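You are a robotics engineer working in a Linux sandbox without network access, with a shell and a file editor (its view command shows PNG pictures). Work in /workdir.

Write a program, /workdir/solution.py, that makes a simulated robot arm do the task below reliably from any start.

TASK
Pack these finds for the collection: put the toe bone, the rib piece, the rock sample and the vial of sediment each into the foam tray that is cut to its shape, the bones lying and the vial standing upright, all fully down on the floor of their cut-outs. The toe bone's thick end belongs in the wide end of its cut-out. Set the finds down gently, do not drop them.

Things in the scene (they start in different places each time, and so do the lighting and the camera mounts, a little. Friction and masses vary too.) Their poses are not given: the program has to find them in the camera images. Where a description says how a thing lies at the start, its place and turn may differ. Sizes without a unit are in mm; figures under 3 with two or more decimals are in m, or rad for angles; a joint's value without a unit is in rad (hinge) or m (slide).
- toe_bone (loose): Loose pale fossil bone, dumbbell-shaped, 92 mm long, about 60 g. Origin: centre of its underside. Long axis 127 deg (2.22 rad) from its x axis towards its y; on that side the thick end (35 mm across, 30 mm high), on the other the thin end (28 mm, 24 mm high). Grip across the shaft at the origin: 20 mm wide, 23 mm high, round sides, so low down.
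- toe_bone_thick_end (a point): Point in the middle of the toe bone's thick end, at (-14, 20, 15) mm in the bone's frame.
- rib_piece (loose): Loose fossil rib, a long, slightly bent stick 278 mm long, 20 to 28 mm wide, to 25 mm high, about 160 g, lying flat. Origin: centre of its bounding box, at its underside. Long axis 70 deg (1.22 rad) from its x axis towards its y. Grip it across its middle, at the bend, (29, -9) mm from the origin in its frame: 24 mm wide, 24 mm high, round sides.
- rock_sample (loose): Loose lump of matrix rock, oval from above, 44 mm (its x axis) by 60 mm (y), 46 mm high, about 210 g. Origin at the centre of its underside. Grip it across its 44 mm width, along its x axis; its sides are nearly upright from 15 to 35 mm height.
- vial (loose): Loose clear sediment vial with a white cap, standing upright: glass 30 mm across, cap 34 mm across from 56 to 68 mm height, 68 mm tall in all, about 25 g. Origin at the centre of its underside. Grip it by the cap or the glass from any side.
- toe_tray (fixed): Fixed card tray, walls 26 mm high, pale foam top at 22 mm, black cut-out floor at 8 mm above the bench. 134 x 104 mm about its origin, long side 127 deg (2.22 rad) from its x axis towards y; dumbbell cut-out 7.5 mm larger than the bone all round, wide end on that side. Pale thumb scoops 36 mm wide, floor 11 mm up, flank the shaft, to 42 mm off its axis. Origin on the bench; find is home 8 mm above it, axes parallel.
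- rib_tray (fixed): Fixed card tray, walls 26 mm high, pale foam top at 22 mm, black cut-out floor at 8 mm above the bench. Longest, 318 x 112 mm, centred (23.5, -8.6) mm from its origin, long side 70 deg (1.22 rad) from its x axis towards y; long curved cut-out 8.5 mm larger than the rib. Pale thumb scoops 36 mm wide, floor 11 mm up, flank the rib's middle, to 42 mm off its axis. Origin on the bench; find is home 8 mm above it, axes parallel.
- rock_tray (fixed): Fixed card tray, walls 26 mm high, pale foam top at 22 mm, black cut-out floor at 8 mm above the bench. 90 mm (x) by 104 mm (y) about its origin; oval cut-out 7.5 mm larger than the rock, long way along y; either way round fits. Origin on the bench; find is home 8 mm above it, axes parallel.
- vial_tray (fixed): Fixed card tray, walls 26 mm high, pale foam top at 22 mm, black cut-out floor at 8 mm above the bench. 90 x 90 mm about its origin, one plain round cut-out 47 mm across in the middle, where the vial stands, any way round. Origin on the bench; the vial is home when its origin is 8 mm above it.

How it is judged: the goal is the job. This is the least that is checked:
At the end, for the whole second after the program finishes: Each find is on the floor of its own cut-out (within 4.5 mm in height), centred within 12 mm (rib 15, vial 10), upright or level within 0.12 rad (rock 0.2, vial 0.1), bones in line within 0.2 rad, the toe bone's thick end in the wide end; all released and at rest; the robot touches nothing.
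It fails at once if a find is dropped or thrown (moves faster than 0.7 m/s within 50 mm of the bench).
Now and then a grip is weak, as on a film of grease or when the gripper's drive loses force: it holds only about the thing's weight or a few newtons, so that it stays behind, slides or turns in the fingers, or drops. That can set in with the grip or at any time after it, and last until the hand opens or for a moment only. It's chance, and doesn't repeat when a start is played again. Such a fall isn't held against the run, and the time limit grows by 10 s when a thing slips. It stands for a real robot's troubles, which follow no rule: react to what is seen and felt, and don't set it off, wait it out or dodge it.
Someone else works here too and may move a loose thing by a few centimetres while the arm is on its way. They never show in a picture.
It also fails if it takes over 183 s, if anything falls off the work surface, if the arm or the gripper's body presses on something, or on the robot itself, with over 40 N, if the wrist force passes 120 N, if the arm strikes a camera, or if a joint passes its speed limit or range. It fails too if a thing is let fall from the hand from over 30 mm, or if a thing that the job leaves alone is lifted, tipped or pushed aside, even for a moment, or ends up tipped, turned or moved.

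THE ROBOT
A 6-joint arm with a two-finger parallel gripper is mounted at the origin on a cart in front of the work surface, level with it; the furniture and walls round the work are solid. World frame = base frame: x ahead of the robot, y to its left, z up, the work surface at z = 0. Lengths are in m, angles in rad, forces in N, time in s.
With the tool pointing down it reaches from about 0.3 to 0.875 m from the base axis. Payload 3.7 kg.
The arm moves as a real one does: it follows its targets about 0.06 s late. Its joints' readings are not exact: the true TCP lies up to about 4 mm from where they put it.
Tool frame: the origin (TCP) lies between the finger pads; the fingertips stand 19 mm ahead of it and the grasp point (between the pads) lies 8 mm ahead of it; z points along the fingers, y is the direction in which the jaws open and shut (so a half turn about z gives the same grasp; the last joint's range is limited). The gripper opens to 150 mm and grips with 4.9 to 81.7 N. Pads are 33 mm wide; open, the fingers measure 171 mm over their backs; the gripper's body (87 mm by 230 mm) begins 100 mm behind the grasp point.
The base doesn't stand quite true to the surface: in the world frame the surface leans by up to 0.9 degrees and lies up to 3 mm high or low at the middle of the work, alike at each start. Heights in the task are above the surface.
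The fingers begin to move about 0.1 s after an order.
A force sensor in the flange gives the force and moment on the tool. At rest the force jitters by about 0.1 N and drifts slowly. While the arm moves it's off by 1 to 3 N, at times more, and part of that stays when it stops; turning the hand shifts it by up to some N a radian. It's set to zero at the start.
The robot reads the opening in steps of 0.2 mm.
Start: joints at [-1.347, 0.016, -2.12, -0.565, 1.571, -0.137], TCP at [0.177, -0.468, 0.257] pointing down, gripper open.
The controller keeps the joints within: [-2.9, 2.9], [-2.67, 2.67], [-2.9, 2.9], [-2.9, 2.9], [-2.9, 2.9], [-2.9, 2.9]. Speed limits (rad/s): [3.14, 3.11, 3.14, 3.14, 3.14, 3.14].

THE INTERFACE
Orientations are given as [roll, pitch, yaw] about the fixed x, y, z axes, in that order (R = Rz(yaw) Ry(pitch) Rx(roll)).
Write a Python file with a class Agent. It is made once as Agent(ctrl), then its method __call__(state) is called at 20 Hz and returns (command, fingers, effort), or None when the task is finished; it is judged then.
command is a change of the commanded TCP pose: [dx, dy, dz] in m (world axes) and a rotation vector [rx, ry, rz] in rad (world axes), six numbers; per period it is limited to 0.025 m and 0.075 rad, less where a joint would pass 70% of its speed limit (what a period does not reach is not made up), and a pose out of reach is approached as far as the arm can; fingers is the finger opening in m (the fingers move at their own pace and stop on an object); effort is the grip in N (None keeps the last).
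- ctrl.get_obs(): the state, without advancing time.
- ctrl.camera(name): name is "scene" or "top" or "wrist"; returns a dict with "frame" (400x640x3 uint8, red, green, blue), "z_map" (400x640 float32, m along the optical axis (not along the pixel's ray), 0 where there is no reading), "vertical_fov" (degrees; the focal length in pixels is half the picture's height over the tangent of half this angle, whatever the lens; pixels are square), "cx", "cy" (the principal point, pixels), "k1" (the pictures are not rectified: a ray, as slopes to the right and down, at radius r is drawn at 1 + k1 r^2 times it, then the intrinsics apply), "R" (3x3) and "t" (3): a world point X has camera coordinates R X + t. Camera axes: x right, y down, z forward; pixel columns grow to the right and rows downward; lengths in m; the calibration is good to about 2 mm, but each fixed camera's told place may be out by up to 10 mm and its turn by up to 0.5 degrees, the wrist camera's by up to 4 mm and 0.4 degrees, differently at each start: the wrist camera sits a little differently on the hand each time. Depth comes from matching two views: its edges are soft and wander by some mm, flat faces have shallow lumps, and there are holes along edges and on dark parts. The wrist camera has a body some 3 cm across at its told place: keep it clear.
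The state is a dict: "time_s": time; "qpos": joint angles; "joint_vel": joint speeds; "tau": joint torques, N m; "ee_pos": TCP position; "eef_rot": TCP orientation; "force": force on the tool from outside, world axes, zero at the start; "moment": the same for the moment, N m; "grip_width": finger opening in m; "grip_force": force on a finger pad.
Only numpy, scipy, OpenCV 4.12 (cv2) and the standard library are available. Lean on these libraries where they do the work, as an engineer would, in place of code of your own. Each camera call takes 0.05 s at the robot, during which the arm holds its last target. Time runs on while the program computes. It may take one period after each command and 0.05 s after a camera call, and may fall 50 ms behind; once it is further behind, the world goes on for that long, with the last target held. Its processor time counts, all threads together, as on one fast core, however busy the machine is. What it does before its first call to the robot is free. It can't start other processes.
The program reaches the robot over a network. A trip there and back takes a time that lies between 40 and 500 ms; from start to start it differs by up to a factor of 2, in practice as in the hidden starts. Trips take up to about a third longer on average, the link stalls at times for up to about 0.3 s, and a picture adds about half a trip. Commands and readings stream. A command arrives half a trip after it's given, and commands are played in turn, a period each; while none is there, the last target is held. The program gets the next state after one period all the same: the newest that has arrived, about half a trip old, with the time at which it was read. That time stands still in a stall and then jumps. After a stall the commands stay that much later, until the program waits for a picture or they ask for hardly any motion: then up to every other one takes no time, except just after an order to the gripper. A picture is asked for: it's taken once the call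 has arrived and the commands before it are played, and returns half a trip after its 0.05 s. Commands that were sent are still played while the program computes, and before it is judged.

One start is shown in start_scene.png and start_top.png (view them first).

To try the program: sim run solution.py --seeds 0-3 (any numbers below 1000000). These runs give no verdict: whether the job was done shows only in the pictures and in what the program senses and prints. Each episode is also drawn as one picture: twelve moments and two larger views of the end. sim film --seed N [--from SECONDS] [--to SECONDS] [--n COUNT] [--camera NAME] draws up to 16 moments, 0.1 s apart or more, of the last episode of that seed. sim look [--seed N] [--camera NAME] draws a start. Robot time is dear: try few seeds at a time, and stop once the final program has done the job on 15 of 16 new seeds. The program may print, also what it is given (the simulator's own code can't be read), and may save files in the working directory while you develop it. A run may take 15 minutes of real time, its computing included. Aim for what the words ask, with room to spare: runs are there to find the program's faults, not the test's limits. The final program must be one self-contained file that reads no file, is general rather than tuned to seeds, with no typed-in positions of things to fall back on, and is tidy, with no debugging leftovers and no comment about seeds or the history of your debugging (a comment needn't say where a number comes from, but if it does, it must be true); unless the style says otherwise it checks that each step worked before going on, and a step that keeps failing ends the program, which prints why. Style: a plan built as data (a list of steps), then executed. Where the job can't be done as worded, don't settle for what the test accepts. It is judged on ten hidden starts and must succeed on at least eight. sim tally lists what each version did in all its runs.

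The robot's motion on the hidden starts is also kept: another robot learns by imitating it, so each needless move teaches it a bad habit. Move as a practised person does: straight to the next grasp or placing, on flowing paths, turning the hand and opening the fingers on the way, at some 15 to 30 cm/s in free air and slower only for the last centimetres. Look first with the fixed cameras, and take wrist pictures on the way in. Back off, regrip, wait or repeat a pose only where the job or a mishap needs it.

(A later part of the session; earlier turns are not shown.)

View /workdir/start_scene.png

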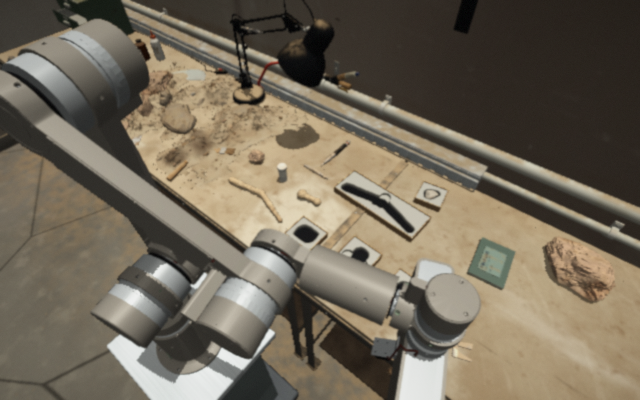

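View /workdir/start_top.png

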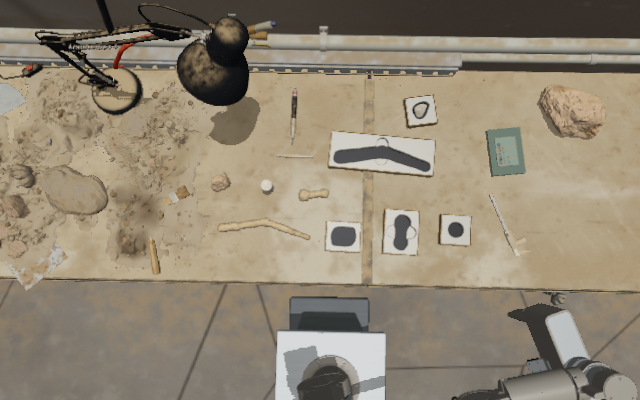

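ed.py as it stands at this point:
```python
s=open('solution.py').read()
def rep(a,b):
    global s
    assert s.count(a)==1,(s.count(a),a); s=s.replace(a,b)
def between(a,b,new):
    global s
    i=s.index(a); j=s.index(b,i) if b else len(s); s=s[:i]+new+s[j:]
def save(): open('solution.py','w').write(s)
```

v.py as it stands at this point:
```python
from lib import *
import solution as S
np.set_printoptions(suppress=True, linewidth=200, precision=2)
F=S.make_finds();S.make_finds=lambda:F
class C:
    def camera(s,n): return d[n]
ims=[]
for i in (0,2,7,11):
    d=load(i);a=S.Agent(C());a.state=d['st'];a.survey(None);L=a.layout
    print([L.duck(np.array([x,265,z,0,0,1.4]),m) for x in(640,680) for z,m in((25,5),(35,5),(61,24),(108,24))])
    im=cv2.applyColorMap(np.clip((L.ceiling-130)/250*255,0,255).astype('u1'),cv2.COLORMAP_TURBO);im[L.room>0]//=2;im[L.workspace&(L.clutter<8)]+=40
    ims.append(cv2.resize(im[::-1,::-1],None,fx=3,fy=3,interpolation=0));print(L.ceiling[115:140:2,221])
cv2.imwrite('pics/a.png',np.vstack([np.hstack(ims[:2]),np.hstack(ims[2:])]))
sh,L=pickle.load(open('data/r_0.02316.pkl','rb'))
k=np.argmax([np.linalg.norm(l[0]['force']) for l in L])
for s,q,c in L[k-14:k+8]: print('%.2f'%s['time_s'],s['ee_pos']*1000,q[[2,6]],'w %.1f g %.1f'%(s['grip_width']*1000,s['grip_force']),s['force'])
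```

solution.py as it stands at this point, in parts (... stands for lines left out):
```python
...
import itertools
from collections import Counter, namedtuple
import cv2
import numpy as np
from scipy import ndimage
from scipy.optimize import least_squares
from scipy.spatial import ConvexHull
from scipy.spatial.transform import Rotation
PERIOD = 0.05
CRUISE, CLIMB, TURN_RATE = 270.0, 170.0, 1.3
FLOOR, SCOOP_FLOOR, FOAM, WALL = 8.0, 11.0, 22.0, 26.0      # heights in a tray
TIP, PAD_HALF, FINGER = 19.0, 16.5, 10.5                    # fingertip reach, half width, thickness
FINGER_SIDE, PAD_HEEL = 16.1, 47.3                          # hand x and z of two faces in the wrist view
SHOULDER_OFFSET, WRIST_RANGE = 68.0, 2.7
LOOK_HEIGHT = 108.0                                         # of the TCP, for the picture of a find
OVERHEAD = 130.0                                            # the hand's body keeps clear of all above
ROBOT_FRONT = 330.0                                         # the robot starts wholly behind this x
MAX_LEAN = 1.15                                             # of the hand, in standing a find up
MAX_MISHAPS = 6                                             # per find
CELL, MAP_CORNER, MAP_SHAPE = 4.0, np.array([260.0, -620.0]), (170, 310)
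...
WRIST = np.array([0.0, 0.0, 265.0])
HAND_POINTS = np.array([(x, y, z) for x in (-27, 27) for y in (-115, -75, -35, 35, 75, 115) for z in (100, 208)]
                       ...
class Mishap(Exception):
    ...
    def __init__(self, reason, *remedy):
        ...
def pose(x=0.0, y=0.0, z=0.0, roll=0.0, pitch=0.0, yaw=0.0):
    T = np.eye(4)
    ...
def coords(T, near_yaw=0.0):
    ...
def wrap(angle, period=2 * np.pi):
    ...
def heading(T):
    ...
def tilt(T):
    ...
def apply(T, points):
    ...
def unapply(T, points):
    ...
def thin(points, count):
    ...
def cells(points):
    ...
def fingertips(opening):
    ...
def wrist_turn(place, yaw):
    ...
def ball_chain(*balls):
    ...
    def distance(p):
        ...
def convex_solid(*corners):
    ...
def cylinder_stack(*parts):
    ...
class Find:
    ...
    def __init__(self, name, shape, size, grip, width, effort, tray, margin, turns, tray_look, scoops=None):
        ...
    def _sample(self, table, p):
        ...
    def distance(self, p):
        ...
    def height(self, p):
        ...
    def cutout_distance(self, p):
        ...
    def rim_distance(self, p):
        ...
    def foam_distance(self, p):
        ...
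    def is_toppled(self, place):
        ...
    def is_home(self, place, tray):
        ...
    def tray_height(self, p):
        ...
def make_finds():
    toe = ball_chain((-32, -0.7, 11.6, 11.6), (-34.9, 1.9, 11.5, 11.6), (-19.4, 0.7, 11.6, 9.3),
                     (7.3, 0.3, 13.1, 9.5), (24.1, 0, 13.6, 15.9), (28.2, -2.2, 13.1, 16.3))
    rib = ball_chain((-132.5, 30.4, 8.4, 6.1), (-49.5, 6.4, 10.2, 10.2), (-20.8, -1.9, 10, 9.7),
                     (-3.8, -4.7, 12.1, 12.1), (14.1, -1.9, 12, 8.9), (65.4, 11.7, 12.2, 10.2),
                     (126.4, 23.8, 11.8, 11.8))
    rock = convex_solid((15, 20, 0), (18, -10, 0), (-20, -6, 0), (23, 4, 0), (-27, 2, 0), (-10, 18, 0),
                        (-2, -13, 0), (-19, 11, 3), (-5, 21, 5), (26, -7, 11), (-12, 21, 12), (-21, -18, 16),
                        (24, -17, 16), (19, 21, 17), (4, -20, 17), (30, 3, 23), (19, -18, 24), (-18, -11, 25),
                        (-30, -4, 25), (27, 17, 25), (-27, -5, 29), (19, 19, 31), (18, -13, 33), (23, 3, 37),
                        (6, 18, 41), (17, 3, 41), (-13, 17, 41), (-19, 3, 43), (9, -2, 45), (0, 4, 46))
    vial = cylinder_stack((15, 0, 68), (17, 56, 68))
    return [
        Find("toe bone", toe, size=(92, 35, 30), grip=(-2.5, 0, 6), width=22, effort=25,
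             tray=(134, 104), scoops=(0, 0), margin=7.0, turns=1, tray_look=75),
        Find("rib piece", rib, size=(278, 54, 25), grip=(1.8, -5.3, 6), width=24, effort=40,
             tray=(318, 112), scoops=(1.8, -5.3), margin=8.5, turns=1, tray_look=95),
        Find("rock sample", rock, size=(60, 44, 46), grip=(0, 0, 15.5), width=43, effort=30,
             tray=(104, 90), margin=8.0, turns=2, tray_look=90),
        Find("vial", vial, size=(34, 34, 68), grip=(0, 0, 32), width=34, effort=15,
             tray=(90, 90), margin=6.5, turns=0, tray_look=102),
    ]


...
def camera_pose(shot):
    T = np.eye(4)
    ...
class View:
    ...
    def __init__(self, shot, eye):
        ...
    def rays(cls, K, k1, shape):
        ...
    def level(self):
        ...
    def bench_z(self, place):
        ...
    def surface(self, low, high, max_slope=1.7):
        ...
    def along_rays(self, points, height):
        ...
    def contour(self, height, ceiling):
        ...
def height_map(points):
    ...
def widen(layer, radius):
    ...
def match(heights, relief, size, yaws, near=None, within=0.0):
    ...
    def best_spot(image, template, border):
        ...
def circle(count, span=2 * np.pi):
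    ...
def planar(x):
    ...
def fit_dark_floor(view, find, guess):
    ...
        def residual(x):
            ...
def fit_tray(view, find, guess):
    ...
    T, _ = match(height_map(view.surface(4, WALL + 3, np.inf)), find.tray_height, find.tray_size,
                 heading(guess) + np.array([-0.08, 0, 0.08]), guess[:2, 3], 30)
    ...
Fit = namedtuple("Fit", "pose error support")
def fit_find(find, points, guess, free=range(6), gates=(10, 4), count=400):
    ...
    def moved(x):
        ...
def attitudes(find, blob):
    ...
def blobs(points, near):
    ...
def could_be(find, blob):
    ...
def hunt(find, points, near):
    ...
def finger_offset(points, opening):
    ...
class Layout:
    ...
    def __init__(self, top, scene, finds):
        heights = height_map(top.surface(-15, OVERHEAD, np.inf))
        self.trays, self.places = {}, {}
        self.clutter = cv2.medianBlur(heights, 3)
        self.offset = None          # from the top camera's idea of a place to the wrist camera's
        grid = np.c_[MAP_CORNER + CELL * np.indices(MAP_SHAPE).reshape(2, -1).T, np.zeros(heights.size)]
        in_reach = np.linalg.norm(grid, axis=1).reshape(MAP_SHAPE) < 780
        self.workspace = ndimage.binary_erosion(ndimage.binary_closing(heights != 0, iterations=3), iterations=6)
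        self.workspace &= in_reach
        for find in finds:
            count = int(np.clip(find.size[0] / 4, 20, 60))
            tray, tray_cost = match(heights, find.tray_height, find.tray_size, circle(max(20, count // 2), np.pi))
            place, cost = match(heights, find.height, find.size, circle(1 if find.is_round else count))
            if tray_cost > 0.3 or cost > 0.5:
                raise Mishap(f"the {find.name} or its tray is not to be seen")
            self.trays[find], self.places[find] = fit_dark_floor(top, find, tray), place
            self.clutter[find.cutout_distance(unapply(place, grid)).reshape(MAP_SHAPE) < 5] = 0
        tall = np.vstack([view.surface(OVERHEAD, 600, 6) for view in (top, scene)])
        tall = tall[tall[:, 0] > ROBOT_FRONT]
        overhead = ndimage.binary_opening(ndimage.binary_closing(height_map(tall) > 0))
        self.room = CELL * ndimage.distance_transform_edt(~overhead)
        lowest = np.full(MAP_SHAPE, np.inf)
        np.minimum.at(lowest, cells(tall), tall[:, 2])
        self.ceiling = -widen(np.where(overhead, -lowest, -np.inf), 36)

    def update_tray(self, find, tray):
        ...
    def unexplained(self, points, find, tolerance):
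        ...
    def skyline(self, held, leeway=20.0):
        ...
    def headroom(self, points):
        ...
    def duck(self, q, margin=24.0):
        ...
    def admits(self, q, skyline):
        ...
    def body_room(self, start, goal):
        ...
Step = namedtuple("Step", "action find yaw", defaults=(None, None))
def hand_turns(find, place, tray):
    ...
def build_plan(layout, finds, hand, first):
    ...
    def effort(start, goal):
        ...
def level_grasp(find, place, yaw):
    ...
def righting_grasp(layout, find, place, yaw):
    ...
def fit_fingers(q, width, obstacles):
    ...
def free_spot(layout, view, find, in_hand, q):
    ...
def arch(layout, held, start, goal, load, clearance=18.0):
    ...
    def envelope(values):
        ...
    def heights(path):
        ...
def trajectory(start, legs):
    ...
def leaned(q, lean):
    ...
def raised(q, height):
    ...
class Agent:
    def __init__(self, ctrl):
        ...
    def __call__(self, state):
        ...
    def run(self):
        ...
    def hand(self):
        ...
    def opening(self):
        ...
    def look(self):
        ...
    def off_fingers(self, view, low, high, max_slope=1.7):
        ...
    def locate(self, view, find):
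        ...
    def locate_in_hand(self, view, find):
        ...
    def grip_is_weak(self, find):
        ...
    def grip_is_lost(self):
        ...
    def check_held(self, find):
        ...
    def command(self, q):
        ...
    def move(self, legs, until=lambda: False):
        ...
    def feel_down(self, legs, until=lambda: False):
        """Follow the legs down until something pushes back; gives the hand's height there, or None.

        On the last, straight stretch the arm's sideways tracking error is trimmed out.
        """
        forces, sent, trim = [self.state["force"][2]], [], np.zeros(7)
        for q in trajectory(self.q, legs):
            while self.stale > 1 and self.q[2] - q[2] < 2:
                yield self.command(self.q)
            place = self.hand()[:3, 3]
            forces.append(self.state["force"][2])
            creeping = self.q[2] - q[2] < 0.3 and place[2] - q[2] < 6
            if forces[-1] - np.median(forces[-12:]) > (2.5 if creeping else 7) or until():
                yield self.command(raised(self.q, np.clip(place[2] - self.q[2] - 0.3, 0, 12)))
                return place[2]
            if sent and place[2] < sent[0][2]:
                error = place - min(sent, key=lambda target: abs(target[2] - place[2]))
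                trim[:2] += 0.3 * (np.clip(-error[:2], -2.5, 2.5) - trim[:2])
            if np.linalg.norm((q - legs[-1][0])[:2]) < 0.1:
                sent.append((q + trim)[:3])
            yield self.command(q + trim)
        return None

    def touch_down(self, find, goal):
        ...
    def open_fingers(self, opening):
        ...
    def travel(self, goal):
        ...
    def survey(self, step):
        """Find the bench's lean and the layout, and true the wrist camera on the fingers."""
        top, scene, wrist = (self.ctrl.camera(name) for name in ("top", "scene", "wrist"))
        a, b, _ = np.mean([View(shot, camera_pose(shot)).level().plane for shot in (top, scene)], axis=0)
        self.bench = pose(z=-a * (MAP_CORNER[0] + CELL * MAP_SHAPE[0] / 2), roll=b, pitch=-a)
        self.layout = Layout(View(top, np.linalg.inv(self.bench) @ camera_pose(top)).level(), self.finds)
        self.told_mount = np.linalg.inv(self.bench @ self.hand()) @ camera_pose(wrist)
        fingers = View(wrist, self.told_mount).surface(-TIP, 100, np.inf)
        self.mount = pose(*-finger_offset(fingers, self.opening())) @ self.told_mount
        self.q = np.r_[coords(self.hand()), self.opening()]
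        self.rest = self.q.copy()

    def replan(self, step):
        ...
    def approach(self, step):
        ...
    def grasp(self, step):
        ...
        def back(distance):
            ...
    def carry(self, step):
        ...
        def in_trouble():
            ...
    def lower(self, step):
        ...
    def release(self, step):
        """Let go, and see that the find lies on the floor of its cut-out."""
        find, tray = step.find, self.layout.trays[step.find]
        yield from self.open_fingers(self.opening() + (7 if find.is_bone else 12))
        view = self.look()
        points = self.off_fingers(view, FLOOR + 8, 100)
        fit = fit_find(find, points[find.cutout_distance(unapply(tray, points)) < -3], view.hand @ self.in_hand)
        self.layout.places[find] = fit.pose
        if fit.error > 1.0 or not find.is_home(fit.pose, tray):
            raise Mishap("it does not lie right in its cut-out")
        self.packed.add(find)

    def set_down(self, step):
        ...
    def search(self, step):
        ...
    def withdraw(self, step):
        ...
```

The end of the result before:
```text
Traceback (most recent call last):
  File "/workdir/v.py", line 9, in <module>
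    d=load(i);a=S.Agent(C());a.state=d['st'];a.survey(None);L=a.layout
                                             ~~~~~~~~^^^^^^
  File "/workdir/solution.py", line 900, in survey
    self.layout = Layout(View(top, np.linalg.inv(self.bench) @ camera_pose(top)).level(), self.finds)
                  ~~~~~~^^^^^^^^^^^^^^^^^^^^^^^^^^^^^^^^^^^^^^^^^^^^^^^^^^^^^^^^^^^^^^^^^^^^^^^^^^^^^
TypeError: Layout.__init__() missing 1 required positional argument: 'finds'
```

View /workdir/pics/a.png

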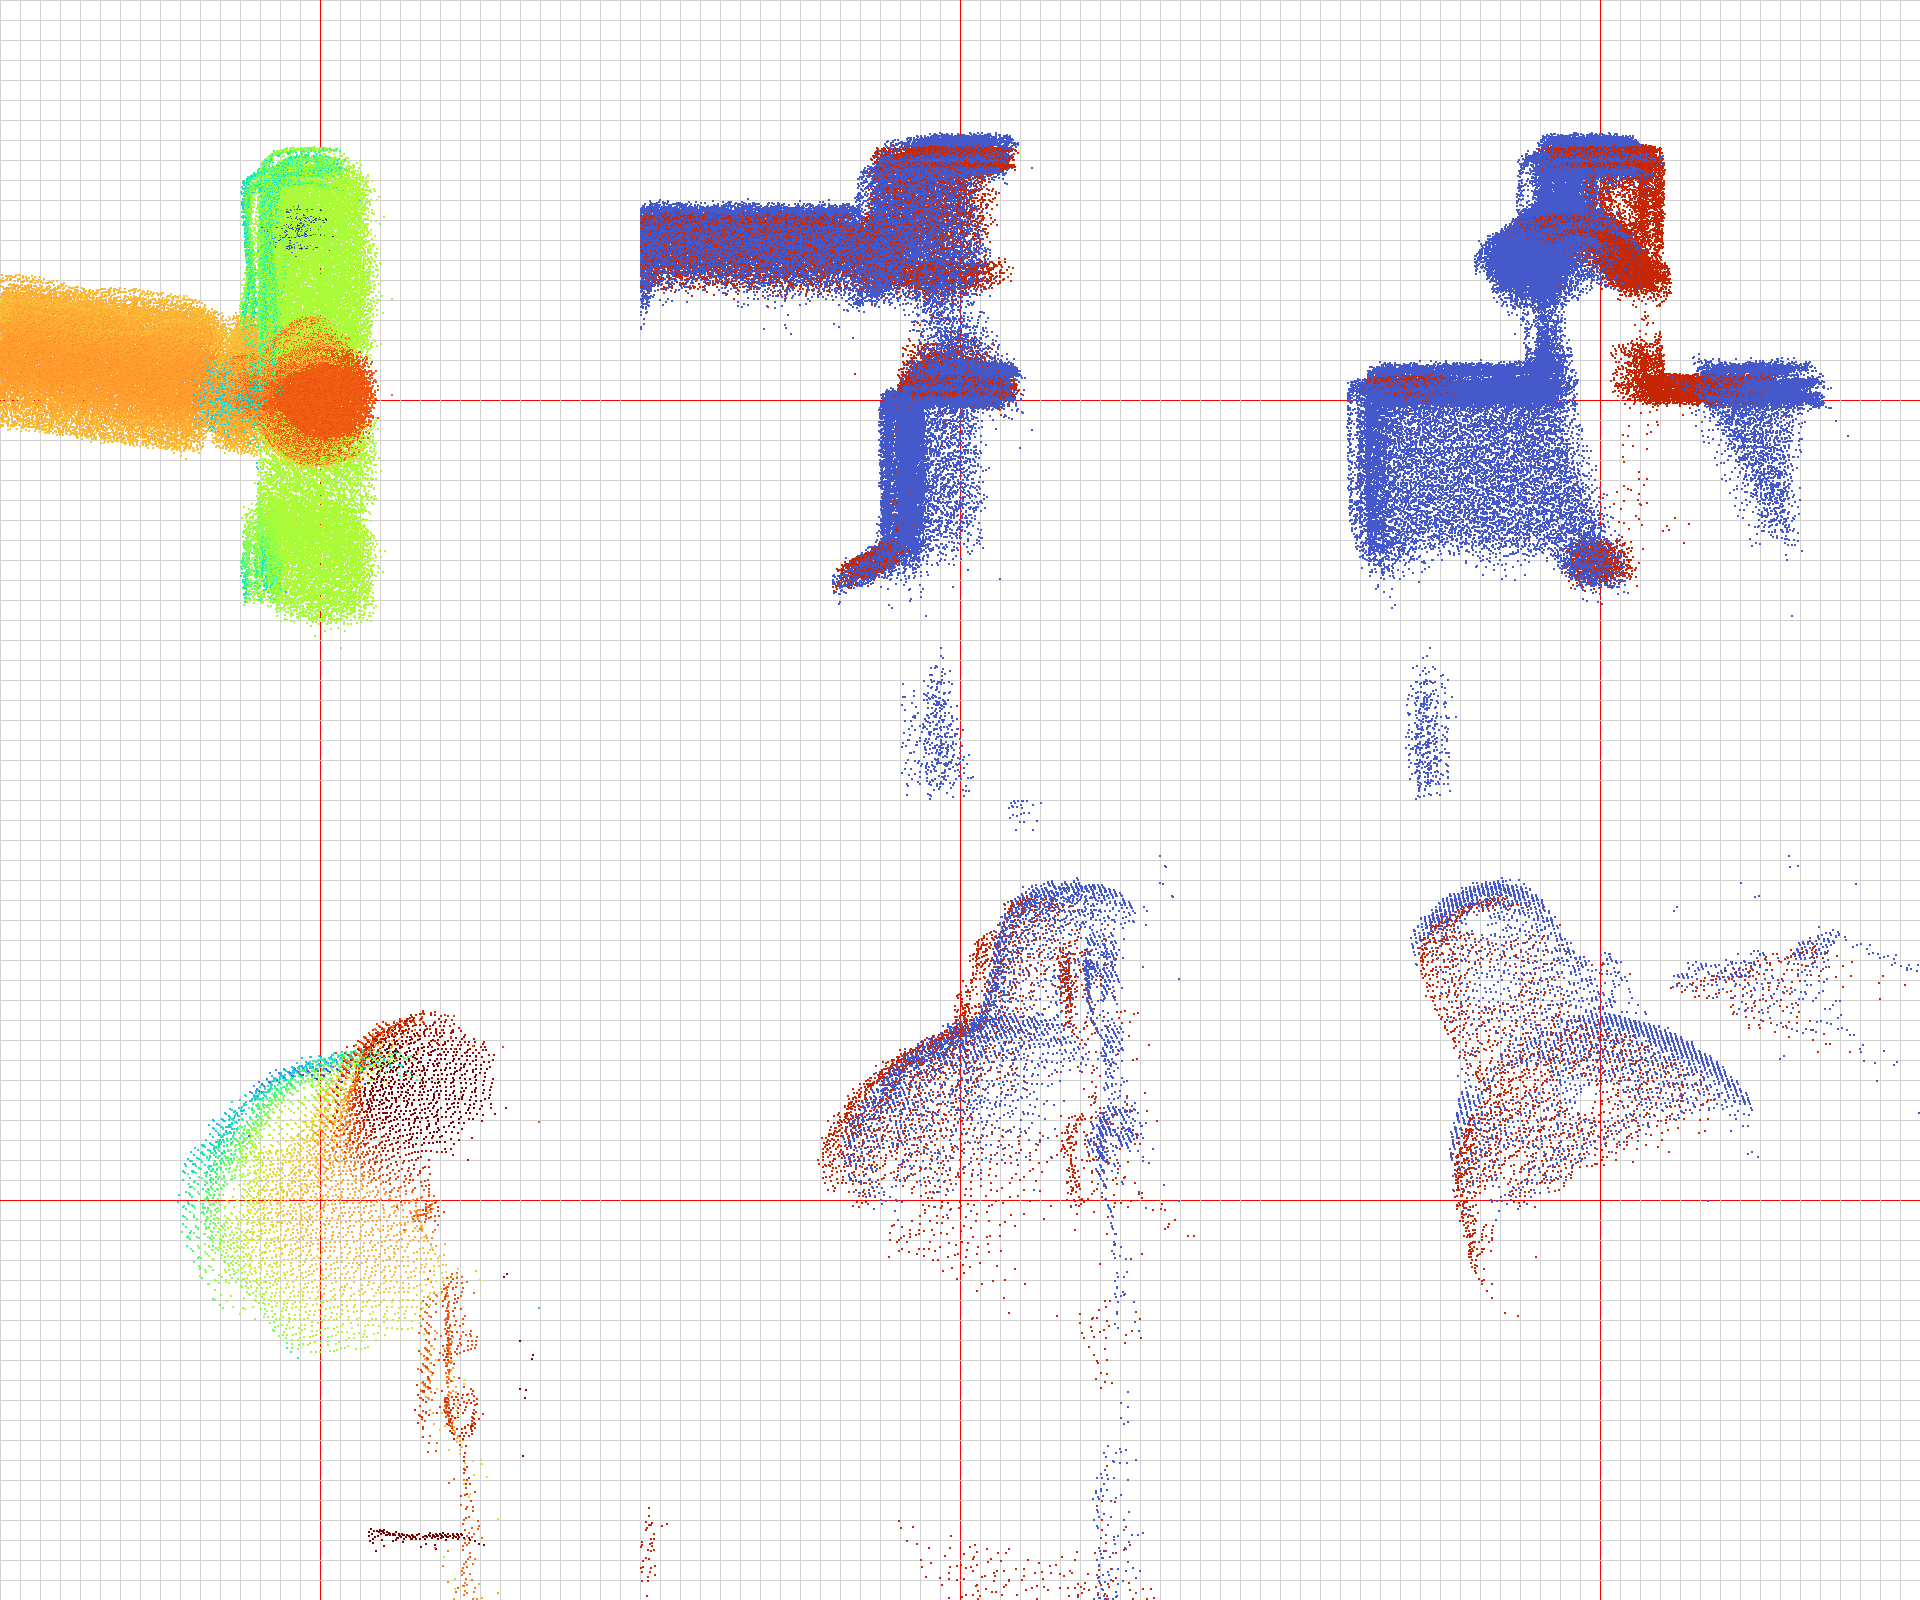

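```bash
cd /workdir; cat > e3.py <<'E'
from ed import *
rep('''        a, b, _ = np.mean([View(shot, camera_pose(shot)).level().plane for shot in (top, scene)], axis=0)
''','''        top, scene = (View(shot, camera_pose(shot)).level() for shot in (top, scene))
        a, b, _ = (top.plane + scene.plane) / 2
''')
rep("Layout(View(top, np.linalg.inv(self.bench) @ camera_pose(top)).level(), self.finds)","Layout(top, scene, self.finds)")
save()
E
python3 e3.py; wc -l solution.py; python3 v.py
```

View /workdir/pics/a.png

```text
1054 solution.py
[array([0., 0., 0.]), array([0., 0., 0.]), array([-0.  , -0.18,  0.  ]), array([-0.  , -0.21,  0.  ]), array([0., 0., 0.]), array([0., 0., 0.]), array([-0.  , -0.36,  0.  ]), array([-0.  , -0.36,  0.  ])]
[302.15 298.47 294.23 287.92 287.92 285.7  279.59 279.59 279.59 301.99 319.9  332.26 332.26]
[array([0., 0., 0.]), array([0., 0., 0.]), array([ 0.01, -0.06,  0.  ]), array([ 0.04, -0.17,  0.  ]), array([0., 0., 0.]), array([0., 0., 0.]), array([ 0.1 , -0.28,  0.  ]), array([ 0.1 , -0.28,  0.  ])]
[305.01 305.01 305.01 305.01 305.01 278.72 275.26 268.07 268.07 268.07 268.07 268.07 268.07]
[array([0., 0., 0.]), array([0., 0., 0.]), array([ 0.01, -0.21,  0.  ]), array([ 0.01, -0.21,  0.  ]), array([0., 0., 0.]), array([0., 0., 0.]), array([ 0.05, -0.39,  0.  ]), array([ 0.05, -0.39,  0.  ])]
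[292.41 287.18 284.22 282.87 282.87 281.14 274.08 271.65 270.93 270.93 270.67 270.67 329.99]
[array([0., 0., 0.]), array([0., 0., 0.]), array([0., 0., 0.]), array([ 0.05, -0.24,  0.  ]), array([0., 0., 0.]), array([0., 0., 0.]), array([ 0.09, -0.38,  0.  ]), array([ 0.09, -0.38,  0.  ])]
[301.14 301.14 301.14 301.14 297.13 297.13 297.13 297.13 317.99 326.71 326.71 327.34 339.56]
28.65 [ 435.41 -181.62   48.09] [43.44  0.  ] w 42.7 g 29.9 [-0.34  0.86 -1.11]
28.70 [ 435.38 -181.61   47.29] [43.29  0.  ] w 42.7 g 29.9 [-0.24  0.79 -1.27]
28.75 [ 435.3  -181.56   46.54] [43.14  0.  ] w 42.7 g 29.9 [ 0.26  1.11 -1.57]
28.80 [ 435.27 -181.54   45.99] [42.99  0.  ] w 42.7 g 29.9 [-0.15  1.24 -2.14]
28.84 [ 435.33 -181.58   45.74] [43.46  0.  ] w 42.7 g 31.9 [-1.34  1.65  0.99]
28.88 [ 435.4  -181.61   45.67] [43.46 54.75] w 42.7 g 34.1 [-3.33  2.83  3.84]
28.94 [ 435.39 -181.64   45.57] [43.46 54.75] w 42.7 g 35.8 [-4.56  4.01  6.26]
28.99 [ 435.4  -181.65   45.55] [43.46 54.75] w 42.7 g 36.7 [-5.31  5.24  7.49]
29.04 [ 435.42 -181.67   45.52] [43.46 54.75] w 42.7 g 38.4 [-6.33  5.91  9.8 ]
29.10 [ 435.44 -181.68   45.46] [43.46 54.75] w 42.7 g 40.8 [-7.95  7.23 12.97]
29.14 [ 435.44 -181.67   45.42] [43.68 54.75] w 42.7 g 41.6 [-8.43  7.43 13.82]
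29.53 [ 434.39 -181.81   45.36] [44.43 54.75] w 45.4 g 13.9 [-20.18   9.5   28.27]
29.58 [ 434.39 -181.82   45.37] [46.29 54.75] w 45.4 g 13.9 [-20.49   9.38  28.09]
29.66 [ 434.4  -181.83   45.37] [49.69 54.75] w 45.4 g 13.9 [-20.46   9.52  27.97]
29.70 [ 434.39 -181.82   45.37] [54.8  54.75] w 45.4 g 13.9 [-20.37   9.72  28.22]
29.77 [ 434.4  -181.81   45.37] [61.48 54.75] w 45.4 g 13.9 [-20.36   9.59  28.07]
29.82 [ 434.3  -181.81   45.4 ] [69.34 54.75] w 45.6 g 12.6 [-19.86   8.72  25.39]
29.88 [ 433.78 -181.86   45.52] [77.7  54.76] w 46.7 g 10.5 [-19.26   6.39  21.56]
29.92 [ 433.56 -181.8    46.06] [85.87 54.78] w 50.6 g 0.0 [ 0.36  0.75 -0.07]
29.98 [ 433.94 -181.39   48.37] [93.33 54.8 ] w 53.6 g 0.0 [ 0.86  0.9  -0.43]
30.02 [ 433.84 -181.32   51.43] [99.8  54.83] w 54.2 g 0.0 [-0.12  0.73 -0.02]
30.06 [ 433.77 -181.28   55.9 ] [105.17  54.86] w 54.5 g 0.0 [ 0.07  0.68 -1.04]
/workdir/v.py:11: RuntimeWarning: overflow encountered in multiply
  im=cv2.applyColorMap(np.clip((L.ceiling-130)/250*255,0,255).astype('u1'),cv2.COLORMAP_TURBO);im[L.room>0]//=2;im[L.workspace&(L.clutter<8)]+=40
```

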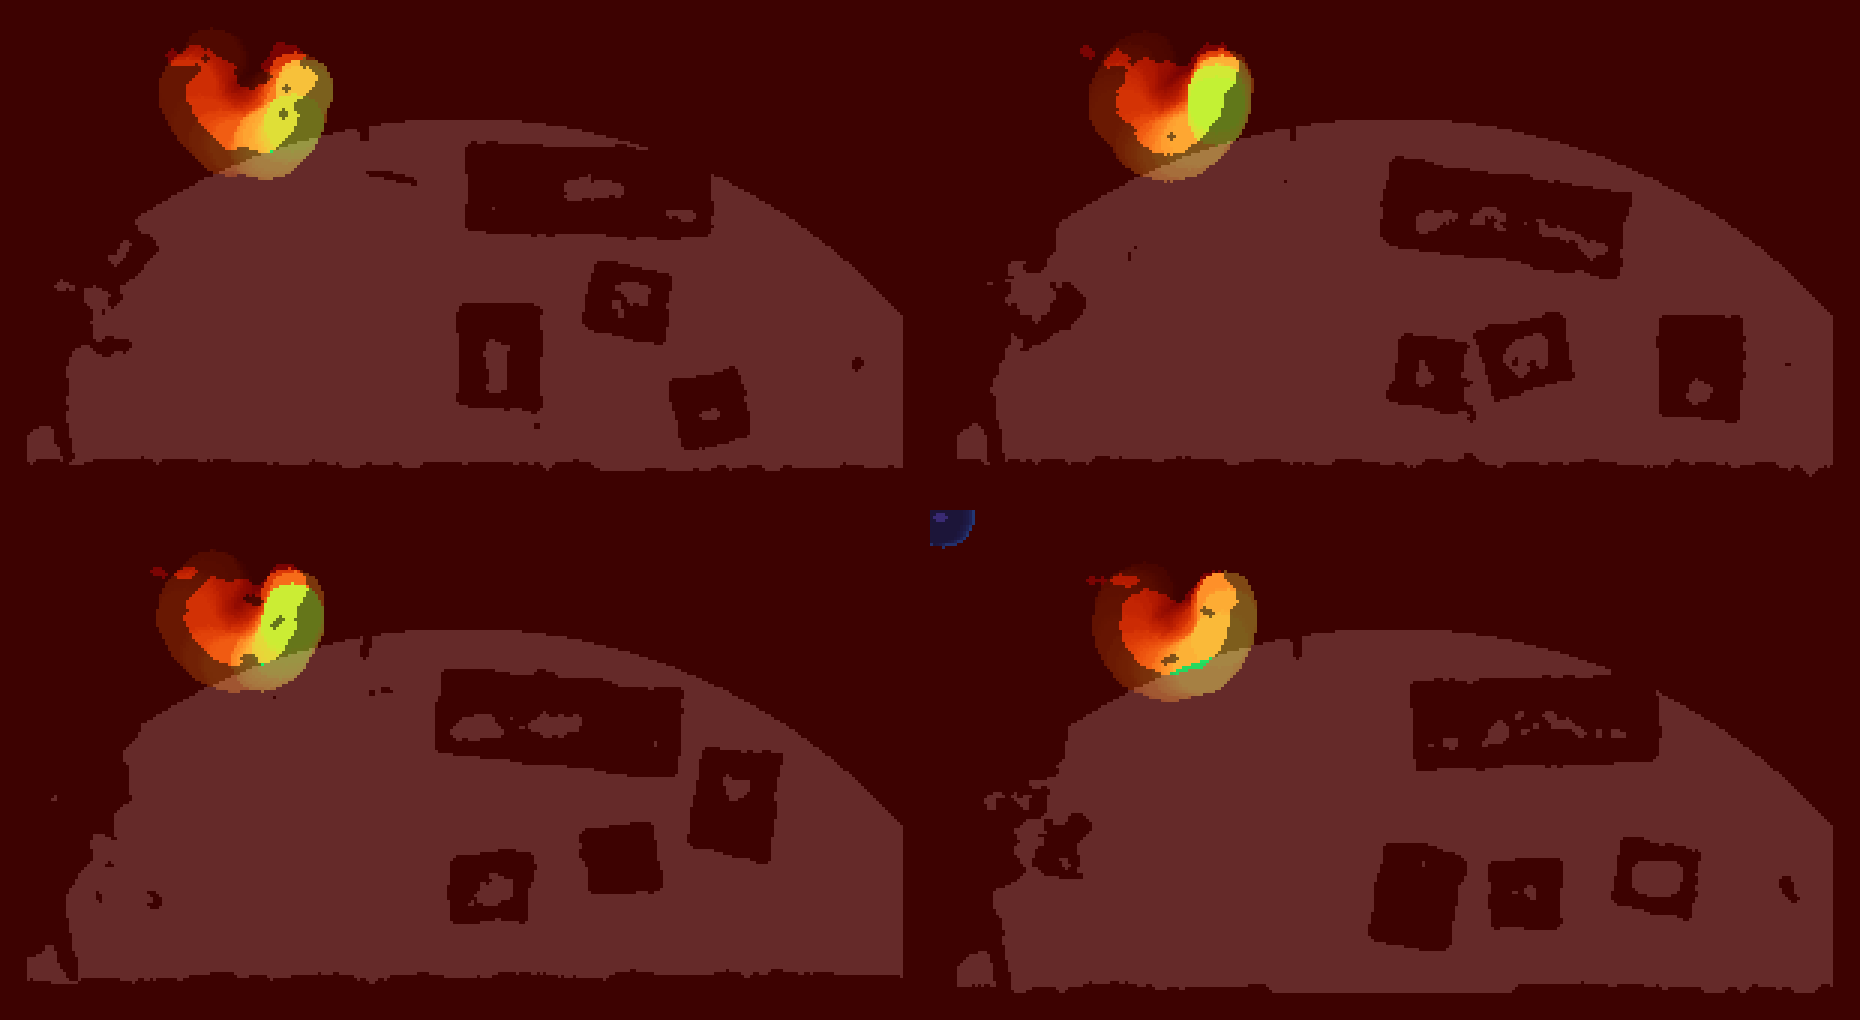

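```bash
cd /workdir; cat > e4.py <<'E'
from ed import *
rep("-lowest, -np.inf), 36)\n","-lowest, -np.inf), 36) - 15     # undersides are not seen\n")
rep("grip=(0, 0, 15.5)","grip=(0, 0, 17.5)")
rep("np.clip(place[2] - self.q[2] - 0.3, 0, 12)","np.clip(place[2] - self.q[2], 0, 12)")
rep('''        if fit.error > 1.0 or not''','''        if self.opening() < gripped + 2:
            raise Mishap("the fingers have not come free")
        if fit.error > 1.0 or not''')
rep('''        yield from self.open_fingers(self.opening() + (7 if''','''        gripped = self.opening()
        yield from self.open_fingers(gripped + (7 if''')
save()
E
python3 e4.py; cat solution.py devtail.py > dev.py && time sim run dev.py --seeds 2,5-11 | grep -v drawn
```

```text
seed 2: ran (47.94 s, 0.82 s of it while the program computed)
  peaks (forces smoothed over 0.04 s; joint_speed as a share of its limit): {'wrist_N': 17.11, 'joint_speed': 0.38}; upsets: ['toe_bone was moved 19 mm at 5.2 s']
  printed:
      5.4 see rock err 0.38 sup 0.66 [528.07 106.89   0.     0.    -0.    -1.38] [-7.93 -5.11 -0.12]
      9.4  held rock err 0.35 sup 0.80 [-0.11 -0.49 -0.1   0.01  0.01 -0.01] w 41.88 41.88 F 28.08
     11.7  touch rock 0.05 [ 0.3  -0.02]
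     12.5  HOME rock err 0.35 sup 0.81 [-0.32  0.12  7.92  0.01 -0.   -3.14]
     15.6 see vial err 0.41 sup 0.92 [577.09 316.76   0.     0.    -0.     0.  ] [ 0.64 -4.16  0.  ]
     19.9  held vial err 0.21 sup 0.99 [ 1.02 -0.18  0.38  0.   -0.   -0.  ] w 32.98 32.98 F 15.0
     21.8  touch vial 0.39 [0.69 0.1 ]
     22.6  HOME vial err 0.20 sup 1.01 [-0.51  0.23  8.4   0.    0.   -1.42]
     25.0 see rib  err 0.42 sup 0.66 [524.43 239.44   0.     0.    -0.     2.65] [-4.01 -1.47  0.03]
     29.6  held rib  err 0.37 sup 0.53 [ 0.46 -0.47  0.13  0.03 -0.01 -0.04] w 25.82 24.74 F 42.03
     32.4  touch rib  0.53 [-0.19  0.1 ]
     33.2  HOME rib  err 0.39 sup 0.58 [ 1.37  0.39  7.95  0.02 -0.   -0.  ]
     35.9 see toe  err 0.38 sup 0.83 [659.7  251.38  -0.     0.    -0.     1.29] [ 11.26 -13.54  -0.08]
     41.5  held toe  err 0.35 sup 0.79 [-0.23  0.99  0.21  0.04 -0.    0.  ] w 22.13 22.13 F 22.96
     44.4  touch toe  -0.48 [-0.09  0.2 ]
     45.3  HOME toe  err 0.35 sup 0.89 [ 3.32 -1.23  8.06 -0.04  0.    0.01]
    All four finds are packed.
    key 0.02920 cpu [0.97]
seed 5: ran (44.84 s, 0.57 s of it while the program computed)
  peaks (forces smoothed over 0.04 s; joint_speed as a share of its limit): {'wrist_N': 13.83, 'joint_speed': 0.3}
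  printed:
      6.2 see rock err 0.36 sup 0.72 [574.51 354.86  -0.     0.    -0.    -1.33] [-1.49 -1.14 -0.07]
     10.5  held rock err 0.38 sup 0.78 [-0.17 -0.07  0.06  0.03 -0.    0.  ] w 42.1 42.1 F 27.94
     12.4  touch rock 0.46 [ 0.02 -0.14]
     13.1  HOME rock err 0.36 sup 0.76 [-0.3  -0.06  7.97  0.02 -0.01 -3.13]
     15.2 see rib  err 0.40 sup 0.62 [450.41 239.39   0.     0.    -0.     1.53] [ 1.14 12.86  0.06]
     19.6  held rib  err 0.42 sup 0.54 [ 0.54  0.18  0.43  0.04 -0.01 -0.05] w 24.96 24.74 F 42.03
     22.0  touch rib  0.89 [-0.15  0.22]
     22.7  HOME rib  err 0.39 sup 0.57 [ 0.73  0.15  8.02  0.02 -0.   -0.  ]
     24.7 see toe  err 0.37 sup 0.83 [575.22  69.43   0.     0.    -0.     1.27] [ 1.95 -1.09 -0.1 ]
     28.6  held toe  err 0.34 sup 0.76 [-0.03 -0.83  0.08 -0.01 -0.01 -0.01] w 22.78 22.57 F 22.95
     31.1  touch toe  -0.02 [-0.01  0.33]
     31.9  HOME toe  err 0.34 sup 0.87 [ 2.77 -0.78  8.09 -0.03  0.   -0.  ]
     34.6 see vial err 0.44 sup 0.94 [568.41 215.67   0.     0.    -0.     0.  ] [-4.86 -6.86  0.  ]
     39.6  held vial err 0.22 sup 0.99 [ 0.03 -1.3   0.58  0.02  0.01 -0.  ] w 32.98 32.98 F 15.0
     41.7  touch vial 0.54 [-0.01  0.33]
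     42.4  HOME vial err 0.19 sup 1.01 [ 1.43  3.79  8.57  0.    0.   -0.08]
    All four finds are packed.
    key 0.02073 cpu [0.96]
seed 6: ran (43.78 s, 0.68 s of it while the program computed)
  peaks (forces smoothed over 0.04 s; joint_speed as a share of its limit): {'wrist_N': 14.37, 'joint_speed': 0.28}
  printed:
      5.2 see rib  err 0.46 sup 0.71 [469.25 251.22   0.     0.    -0.     1.71] [1.25 7.22 0.03]
      9.6  held rib  err 0.39 sup 0.55 [ 1.35 -0.23  0.65  0.04 -0.01 -0.04] w 24.74 24.74 F 42.53
     12.0  touch rib  1.25 [0.41 0.62]
     12.7  HOME rib  err 0.41 sup 0.60 [ 0.79 -0.83  8.05  0.    0.   -0.  ]
     15.3 see vial err 0.63 sup 0.96 [579.97 208.14   0.     0.    -0.     0.  ] [ 0.65 -4.71  0.  ]
     18.9  held vial err 0.19 sup 1.01 [-0.12  2.26  1.05  0.01  0.01 -0.  ] w 32.98 32.98 F 15.0
     20.9  touch vial 0.81 [0.25 0.52]
     21.6  HOME vial err 0.20 sup 1.01 [-0.47 -0.84  8.7  -0.    0.   -1.52]
     24.2 see rock err 0.36 sup 0.74 [568.12 340.58   0.     0.    -0.    -1.44] [ 4.8  -0.27  0.13]
     28.8  held rock err 0.38 sup 0.79 [-0.1  -0.59  0.42  0.01  0.   -0.01] w 42.32 42.1 F 28.0
     30.8  touch rock 0.45 [0.46 0.06]
     31.5  HOME rock err 0.38 sup 0.81 [-0.52 -0.37  8.12  0.01  0.01  3.14]
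     33.7 see toe  err 0.39 sup 0.86 [562.51  71.98   0.     0.    -0.     1.92] [ 3.19 -0.86  0.  ]
     38.0  held toe  err 0.32 sup 0.78 [-0.1   0.11  0.33  0.03 -0.02  0.  ] w 23.65 22.78 F 22.95
     40.6  touch toe  0.3 [-0.19  0.22]
     41.3  HOME toe  err 0.32 sup 0.91 [ 2.69 -0.31  8.16 -0.    0.    0.  ]
    All four finds are packed.
    key -0.01238 cpu [0.98]
seed 7: ran (43.57 s, 0.58 s of it while the program computed)
  peaks (forces smoothed over 0.04 s; joint_speed as a share of its limit): {'wrist_N': 11.33, 'joint_speed': 0.35}
  printed:
      4.9 see rib  err 0.49 sup 0.74 [418.46 208.96   0.     0.    -0.    -1.93] [ 2.46  4.96 -0.04]
      9.6  held rib  err 0.42 sup 0.52 [ 0.99  0.22  0.27  0.04 -0.01 -0.04] w 24.74 24.74 F 41.66
     12.3  touch rib  0.86 [0.15 0.25]
     13.0  HOME rib  err 0.38 sup 0.58 [ 0.59 -0.17  7.9   0.01  0.   -0.01]
     15.3 see vial err 0.37 sup 0.89 [660. 228.   0.   0.  -0.   0.] [ 0.28 -6.75  0.  ]
     19.6  held vial err 0.19 sup 1.03 [ 0.85  3.14  0.44  0.   -0.   -0.  ] w 32.98 32.98 F 15.0
     21.3  touch vial 0.36 [-0.02  0.14]
     21.9  HOME vial err 0.20 sup 1.01 [-0.6  -0.95  8.36 -0.01  0.   -1.67]
     25.4 see rock err 0.47 sup 0.58 [500.66 414.71   0.     0.    -0.     2.06] [ 0.94 -0.04  0.17]
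     29.6  held rock err 0.37 sup 0.68 [-0.54  0.06  0.01  0.01 -0.01 -0.04] w 42.1 42.1 F 28.46
     31.4  touch rock 0.08 [ 0.07 -0.16]
     32.0  HOME rock err 0.32 sup 0.66 [-0.    0.1   7.99  0.01 -0.02  0.  ]
     33.7 see toe  err 0.37 sup 0.83 [539.24 111.88   0.     0.    -0.     1.65] [ 3.52 -2.87  0.01]
     38.0  held toe  err 0.32 sup 0.73 [-0.57 -0.71 -0.14 -0.02 -0.01 -0.01] w 23.22 23.0 F 22.94
     40.5  touch toe  -0.04 [-0.07  0.14]
     41.1  HOME toe  err 0.33 sup 0.86 [ 2.71 -0.26  8.1  -0.03  0.    0.01]
    All four finds are packed.
    key -0.00501 cpu [0.93]
seed 8: ran (47.39 s, 0.78 s of it while the program computed)
  peaks (forces smoothed over 0.04 s; joint_speed as a share of its limit): {'wrist_N': 10.91, 'joint_speed': 0.55}; upsets: ['toe_bone was moved 16 mm at 5.5 s']
  printed:
      6.0 see rib  err 0.44 sup 0.76 [397.   313.99   0.     0.    -0.    -1.67] [-3.   -2.01  0.  ]
     11.3  held rib  err 0.43 sup 0.67 [ 0.57 -1.19 -0.15 -0.01  0.   -0.05] w 24.74 24.74 F 42.37
     14.3  touch rib  -0.41 [-0.05 -0.26]
     15.0  HOME rib  err 0.46 sup 0.65 [ 0.7  -0.15  7.99 -0.01 -0.   -0.  ]
     17.6 see toe  err 0.37 sup 0.83 [553.51 277.18  -0.     0.    -0.     0.46] [ 9.2  10.26 -0.08]
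     21.6  held toe  err 0.37 sup 0.83 [ 0.14  0.89 -0.13  0.08 -0.01 -0.01] w 22.78 22.57 F 22.93
     23.9  touch toe  0.34 [0.26 0.07]
     24.6  HOME toe  err 0.38 sup 0.89 [ 2.79 -0.45  8.11  0.03  0.    0.  ]
     27.1 see vial err 0.29 sup 0.91 [651.75 264.91   0.     0.    -0.     0.  ] [-4.56 -2.01  0.  ]
     31.7  held vial err 0.19 sup 1.03 [-0.49 -0.61  0.3  -0.01  0.   -0.  ] w 32.98 32.98 F 15.0
     33.6  touch vial 0.18 [ 0.13 -0.  ]
     34.3  HOME vial err 0.18 sup 0.94 [ 1.15  0.17  8.37 -0.01 -0.   -1.43]
     37.0 see rock err 0.37 sup 0.65 [594.51 174.22  -0.     0.    -0.     0.77] [-1.81 -4.7  -0.17]
     41.9  held rock err 0.33 sup 0.77 [ 0.51 -0.98 -0.32  0.01 -0.02 -0.03] w 41.88 41.88 F 28.26
     44.2  touch rock -0.06 [-0.23  0.36]
     44.9  HOME rock err 0.37 sup 0.80 [-0.71 -0.46  7.89  0.   -0.   -0.01]
    All four finds are packed.
    key 0.01457 cpu [1.05]
seed 9: ran (51.28 s, 1.03 s of it while the program computed)
  peaks (forces smoothed over 0.04 s; joint_speed as a share of its limit): {'wrist_N': 17.72, 'joint_speed': 0.58}; upsets: ['toe_bone was moved 22 mm at 4.4 s']
  printed:
      5.7 see vial err 0.40 sup 0.89 [588. 300.   0.   0.  -0.   0.] [-12.  -8.   0.]
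     10.5  held vial err 0.22 sup 0.98 [ 0.07 -1.42  0.41  0.01  0.    0.  ] w 32.98 32.98 F 15.0
     12.4  touch vial 0.4 [ 0.03 -0.25]
     13.1  HOME vial err 0.21 sup 0.99 [-0.33  1.03  8.47  0.    0.   -1.74]
     16.1 see rock err 0.36 sup 0.63 [513.14 253.71   0.     0.    -0.     2.69] [-0.96 -0.98  0.18]
     19.9  held rock err 0.32 sup 0.70 [ 0.65 -0.18  0.06  0.   -0.02  0.  ] w 41.88 41.88 F 27.78
     22.0  touch rock 0.18 [ 0.08 -0.03]
     22.7  HOME rock err 0.33 sup 0.67 [ 0.45  0.39  8.11  0.   -0.01 -0.01]
     24.8 see rib  err 0.45 sup 0.72 [427.31 256.48   0.     0.    -0.     1.66] [-2.79 -2.21 -0.02]
     29.3  held rib  err 0.42 sup 0.52 [ 1.17 -0.6   0.16  0.03 -0.01 -0.04] w 24.96 24.74 F 41.91
     32.0  touch rib  0.39 [-0.31  0.3 ]
     32.8  HOME rib  err 0.40 sup 0.58 [ 1.56  0.27  8.02  0.01 -0.    0.  ]
     34.9 see toe  err 0.39 sup 0.85 [558.7  113.02   0.     0.    -0.    -2.6 ] [-19.4   -9.67  -0.14]
    37.0 s, carry (toe bone): the grip is weak
     37.5  held toe  err 0.36 sup 0.83 [ 5.55 -1.07 -6.77  0.01 -0.   -0.  ] w 23.22 19.96 F 3.58
     39.3  touch toe  -3.5 [ 0.43 -0.79]
     40.8 see toe  err 0.41 sup 0.83 [552.87 110.49   0.     0.    -0.    -2.6 ] [-0.07  0.53  0.  ]
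     45.6  held toe  err 0.39 sup 0.87 [-0.35  0.23 -0.09  0.01 -0.01 -0.01] w 23.0 22.57 F 22.93
     48.1  touch toe  0.05 [ 0.2  -0.24]
     48.7  HOME toe  err 0.40 sup 0.88 [ 3.29 -0.12  8.18  0.04 -0.    0.01]
    All four finds are packed.
    key 0.02540 cpu [1.05, 0.46]
seed 10: ran (43.62 s, 0.59 s of it while the program computed)
  peaks (forces smoothed over 0.04 s; joint_speed as a share of its limit): {'wrist_N': 10.55, 'joint_speed': 0.58}
  printed:
      4.5 see toe  err 0.37 sup 0.86 [552.79  65.05   0.     0.    -0.    -1.19] [ 0.79 -6.95 -0.1 ]
      8.3  held toe  err 0.40 sup 0.79 [ 0.06  0.9  -0.21  0.06 -0.02  0.  ] w 23.22 23.22 F 22.95
     10.6  touch toe  0.17 [0.28 0.1 ]
     11.1  HOME toe  err 0.40 sup 0.88 [ 2.56 -0.2   8.1   0.03 -0.    0.01]
     14.0 see vial err 0.28 sup 0.92 [556.18 288.68   0.     0.    -0.     0.  ] [-0.33 -2.49  0.  ]
     17.8  held vial err 0.22 sup 0.98 [-0.44  0.06  0.16 -0.    0.    0.  ] w 32.98 32.98 F 15.0
     19.8  touch vial 0.1 [0.27 0.52]
     20.3  HOME vial err 0.18 sup 1.05 [ 0.31 -1.4   8.18  0.   -0.   -1.54]
     22.2 see rib  err 0.46 sup 0.76 [400.39 180.34   0.     0.    -0.    -1.39] [-0.12  1.16 -0.03]
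     27.1  held rib  err 0.44 sup 0.67 [ 1.19 -1.09 -0.17  0.01 -0.01 -0.03] w 24.74 24.74 F 41.33
     30.1  touch rib  -0.26 [ 0.08 -0.88]
     30.8  HOME rib  err 0.45 sup 0.66 [ 0.98 -0.77  7.87 -0.01 -0.   -0.01]
     33.5 see rock err 0.35 sup 0.73 [635.38 277.46   0.     0.    -0.     1.1 ] [-1.13 -1.72  0.16]
     38.5  held rock err 0.36 sup 0.82 [ 0.61 -0.03 -0.45  0.01 -0.02 -0.02] w 42.53 42.53 F 29.98
     40.6  touch rock -0.14 [-0.24 -0.15]
     41.2  HOME rock err 0.37 sup 0.80 [-0.06  0.14  7.81  0.02 -0.01  0.  ]
    All four finds are packed.
    key 0.00861 cpu [0.79]
seed 11: ran (48.47 s, 1.16 s of it while the program computed)
  peaks (forces smoothed over 0.04 s; joint_speed as a share of its limit): {'wrist_N': 10.66, 'joint_speed': 0.58}
  printed:
      5.3 see vial err 0.49 sup 0.89 [561.82 209.49   0.     0.    -0.     0.  ] [ 9.82 -6.51  0.  ]
      9.3  held vial err 0.19 sup 1.05 [-0.28  0.24  0.77  0.   -0.    0.  ] w 32.98 32.98 F 15.0
     11.1  touch vial 0.81 [ 0.1  -0.53]
     11.7  HOME vial err 0.20 sup 1.05 [ 0.28 -1.39  8.61 -0.   -0.    0.  ]
     14.7 see toe  err 0.39 sup 0.82 [576.32 332.43   0.     0.    -0.     1.99] [1.1  1.54 0.08]
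    16.8 s, carry (toe bone): the grip is weak
     17.3  held toe  err 0.37 sup 0.84 [ 5.92 -0.71 -6.18  0.05 -0.   -0.02] w 23.22 20.18 F 1.53
     19.2  touch toe  -3.5 [-0.36  0.12]
     20.6 see toe  err 0.36 sup 0.86 [575.66 335.69   0.     0.    -0.     1.98] [ 1.36 -1.15  0.02]
     24.7  held toe  err 0.37 sup 0.86 [-0.59 -1.29  0.39 -0.02  0.   -0.03] w 22.57 22.57 F 22.26
     26.9  touch toe  0.33 [ 0.2  -0.11]
     27.5  HOME toe  err 0.39 sup 0.90 [ 3.23  0.29  8.18  0.03 -0.    0.  ]
     29.6 see rib  err 0.47 sup 0.79 [458.72 212.74   0.     0.    -0.     1.73] [  3.5  -14.15  -0.05]
     33.8  held rib  err 0.39 sup 0.53 [ 1.3  -0.22  0.56  0.03 -0.01 -0.03] w 24.96 24.74 F 42.25
     36.5  touch rib  0.92 [-0.16  0.79]
     37.2  HOME rib  err 0.39 sup 0.59 [ 1.22 -0.46  8.13  0.02 -0.   -0.01]
     39.2 see rock err 0.36 sup 0.73 [569.13  82.03   0.     0.    -0.    -1.82] [-2.09 -0.85  0.06]
     43.4  held rock err 0.37 sup 0.76 [-0.42 -0.36  0.3   0.01 -0.   -0.02] w 42.32 42.32 F 29.55
     45.5  touch rock 0.4 [0.29 0.12]
     46.1  HOME rock err 0.37 sup 0.74 [-0.68 -0.75  8.12  0.02 -0.01 -3.14]
    All four finds are packed.
    key 0.00848 cpu [1.02, 0.33]
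8 run

real	5m50.210s
user	0m0.051s
sys	0m0.016s
```

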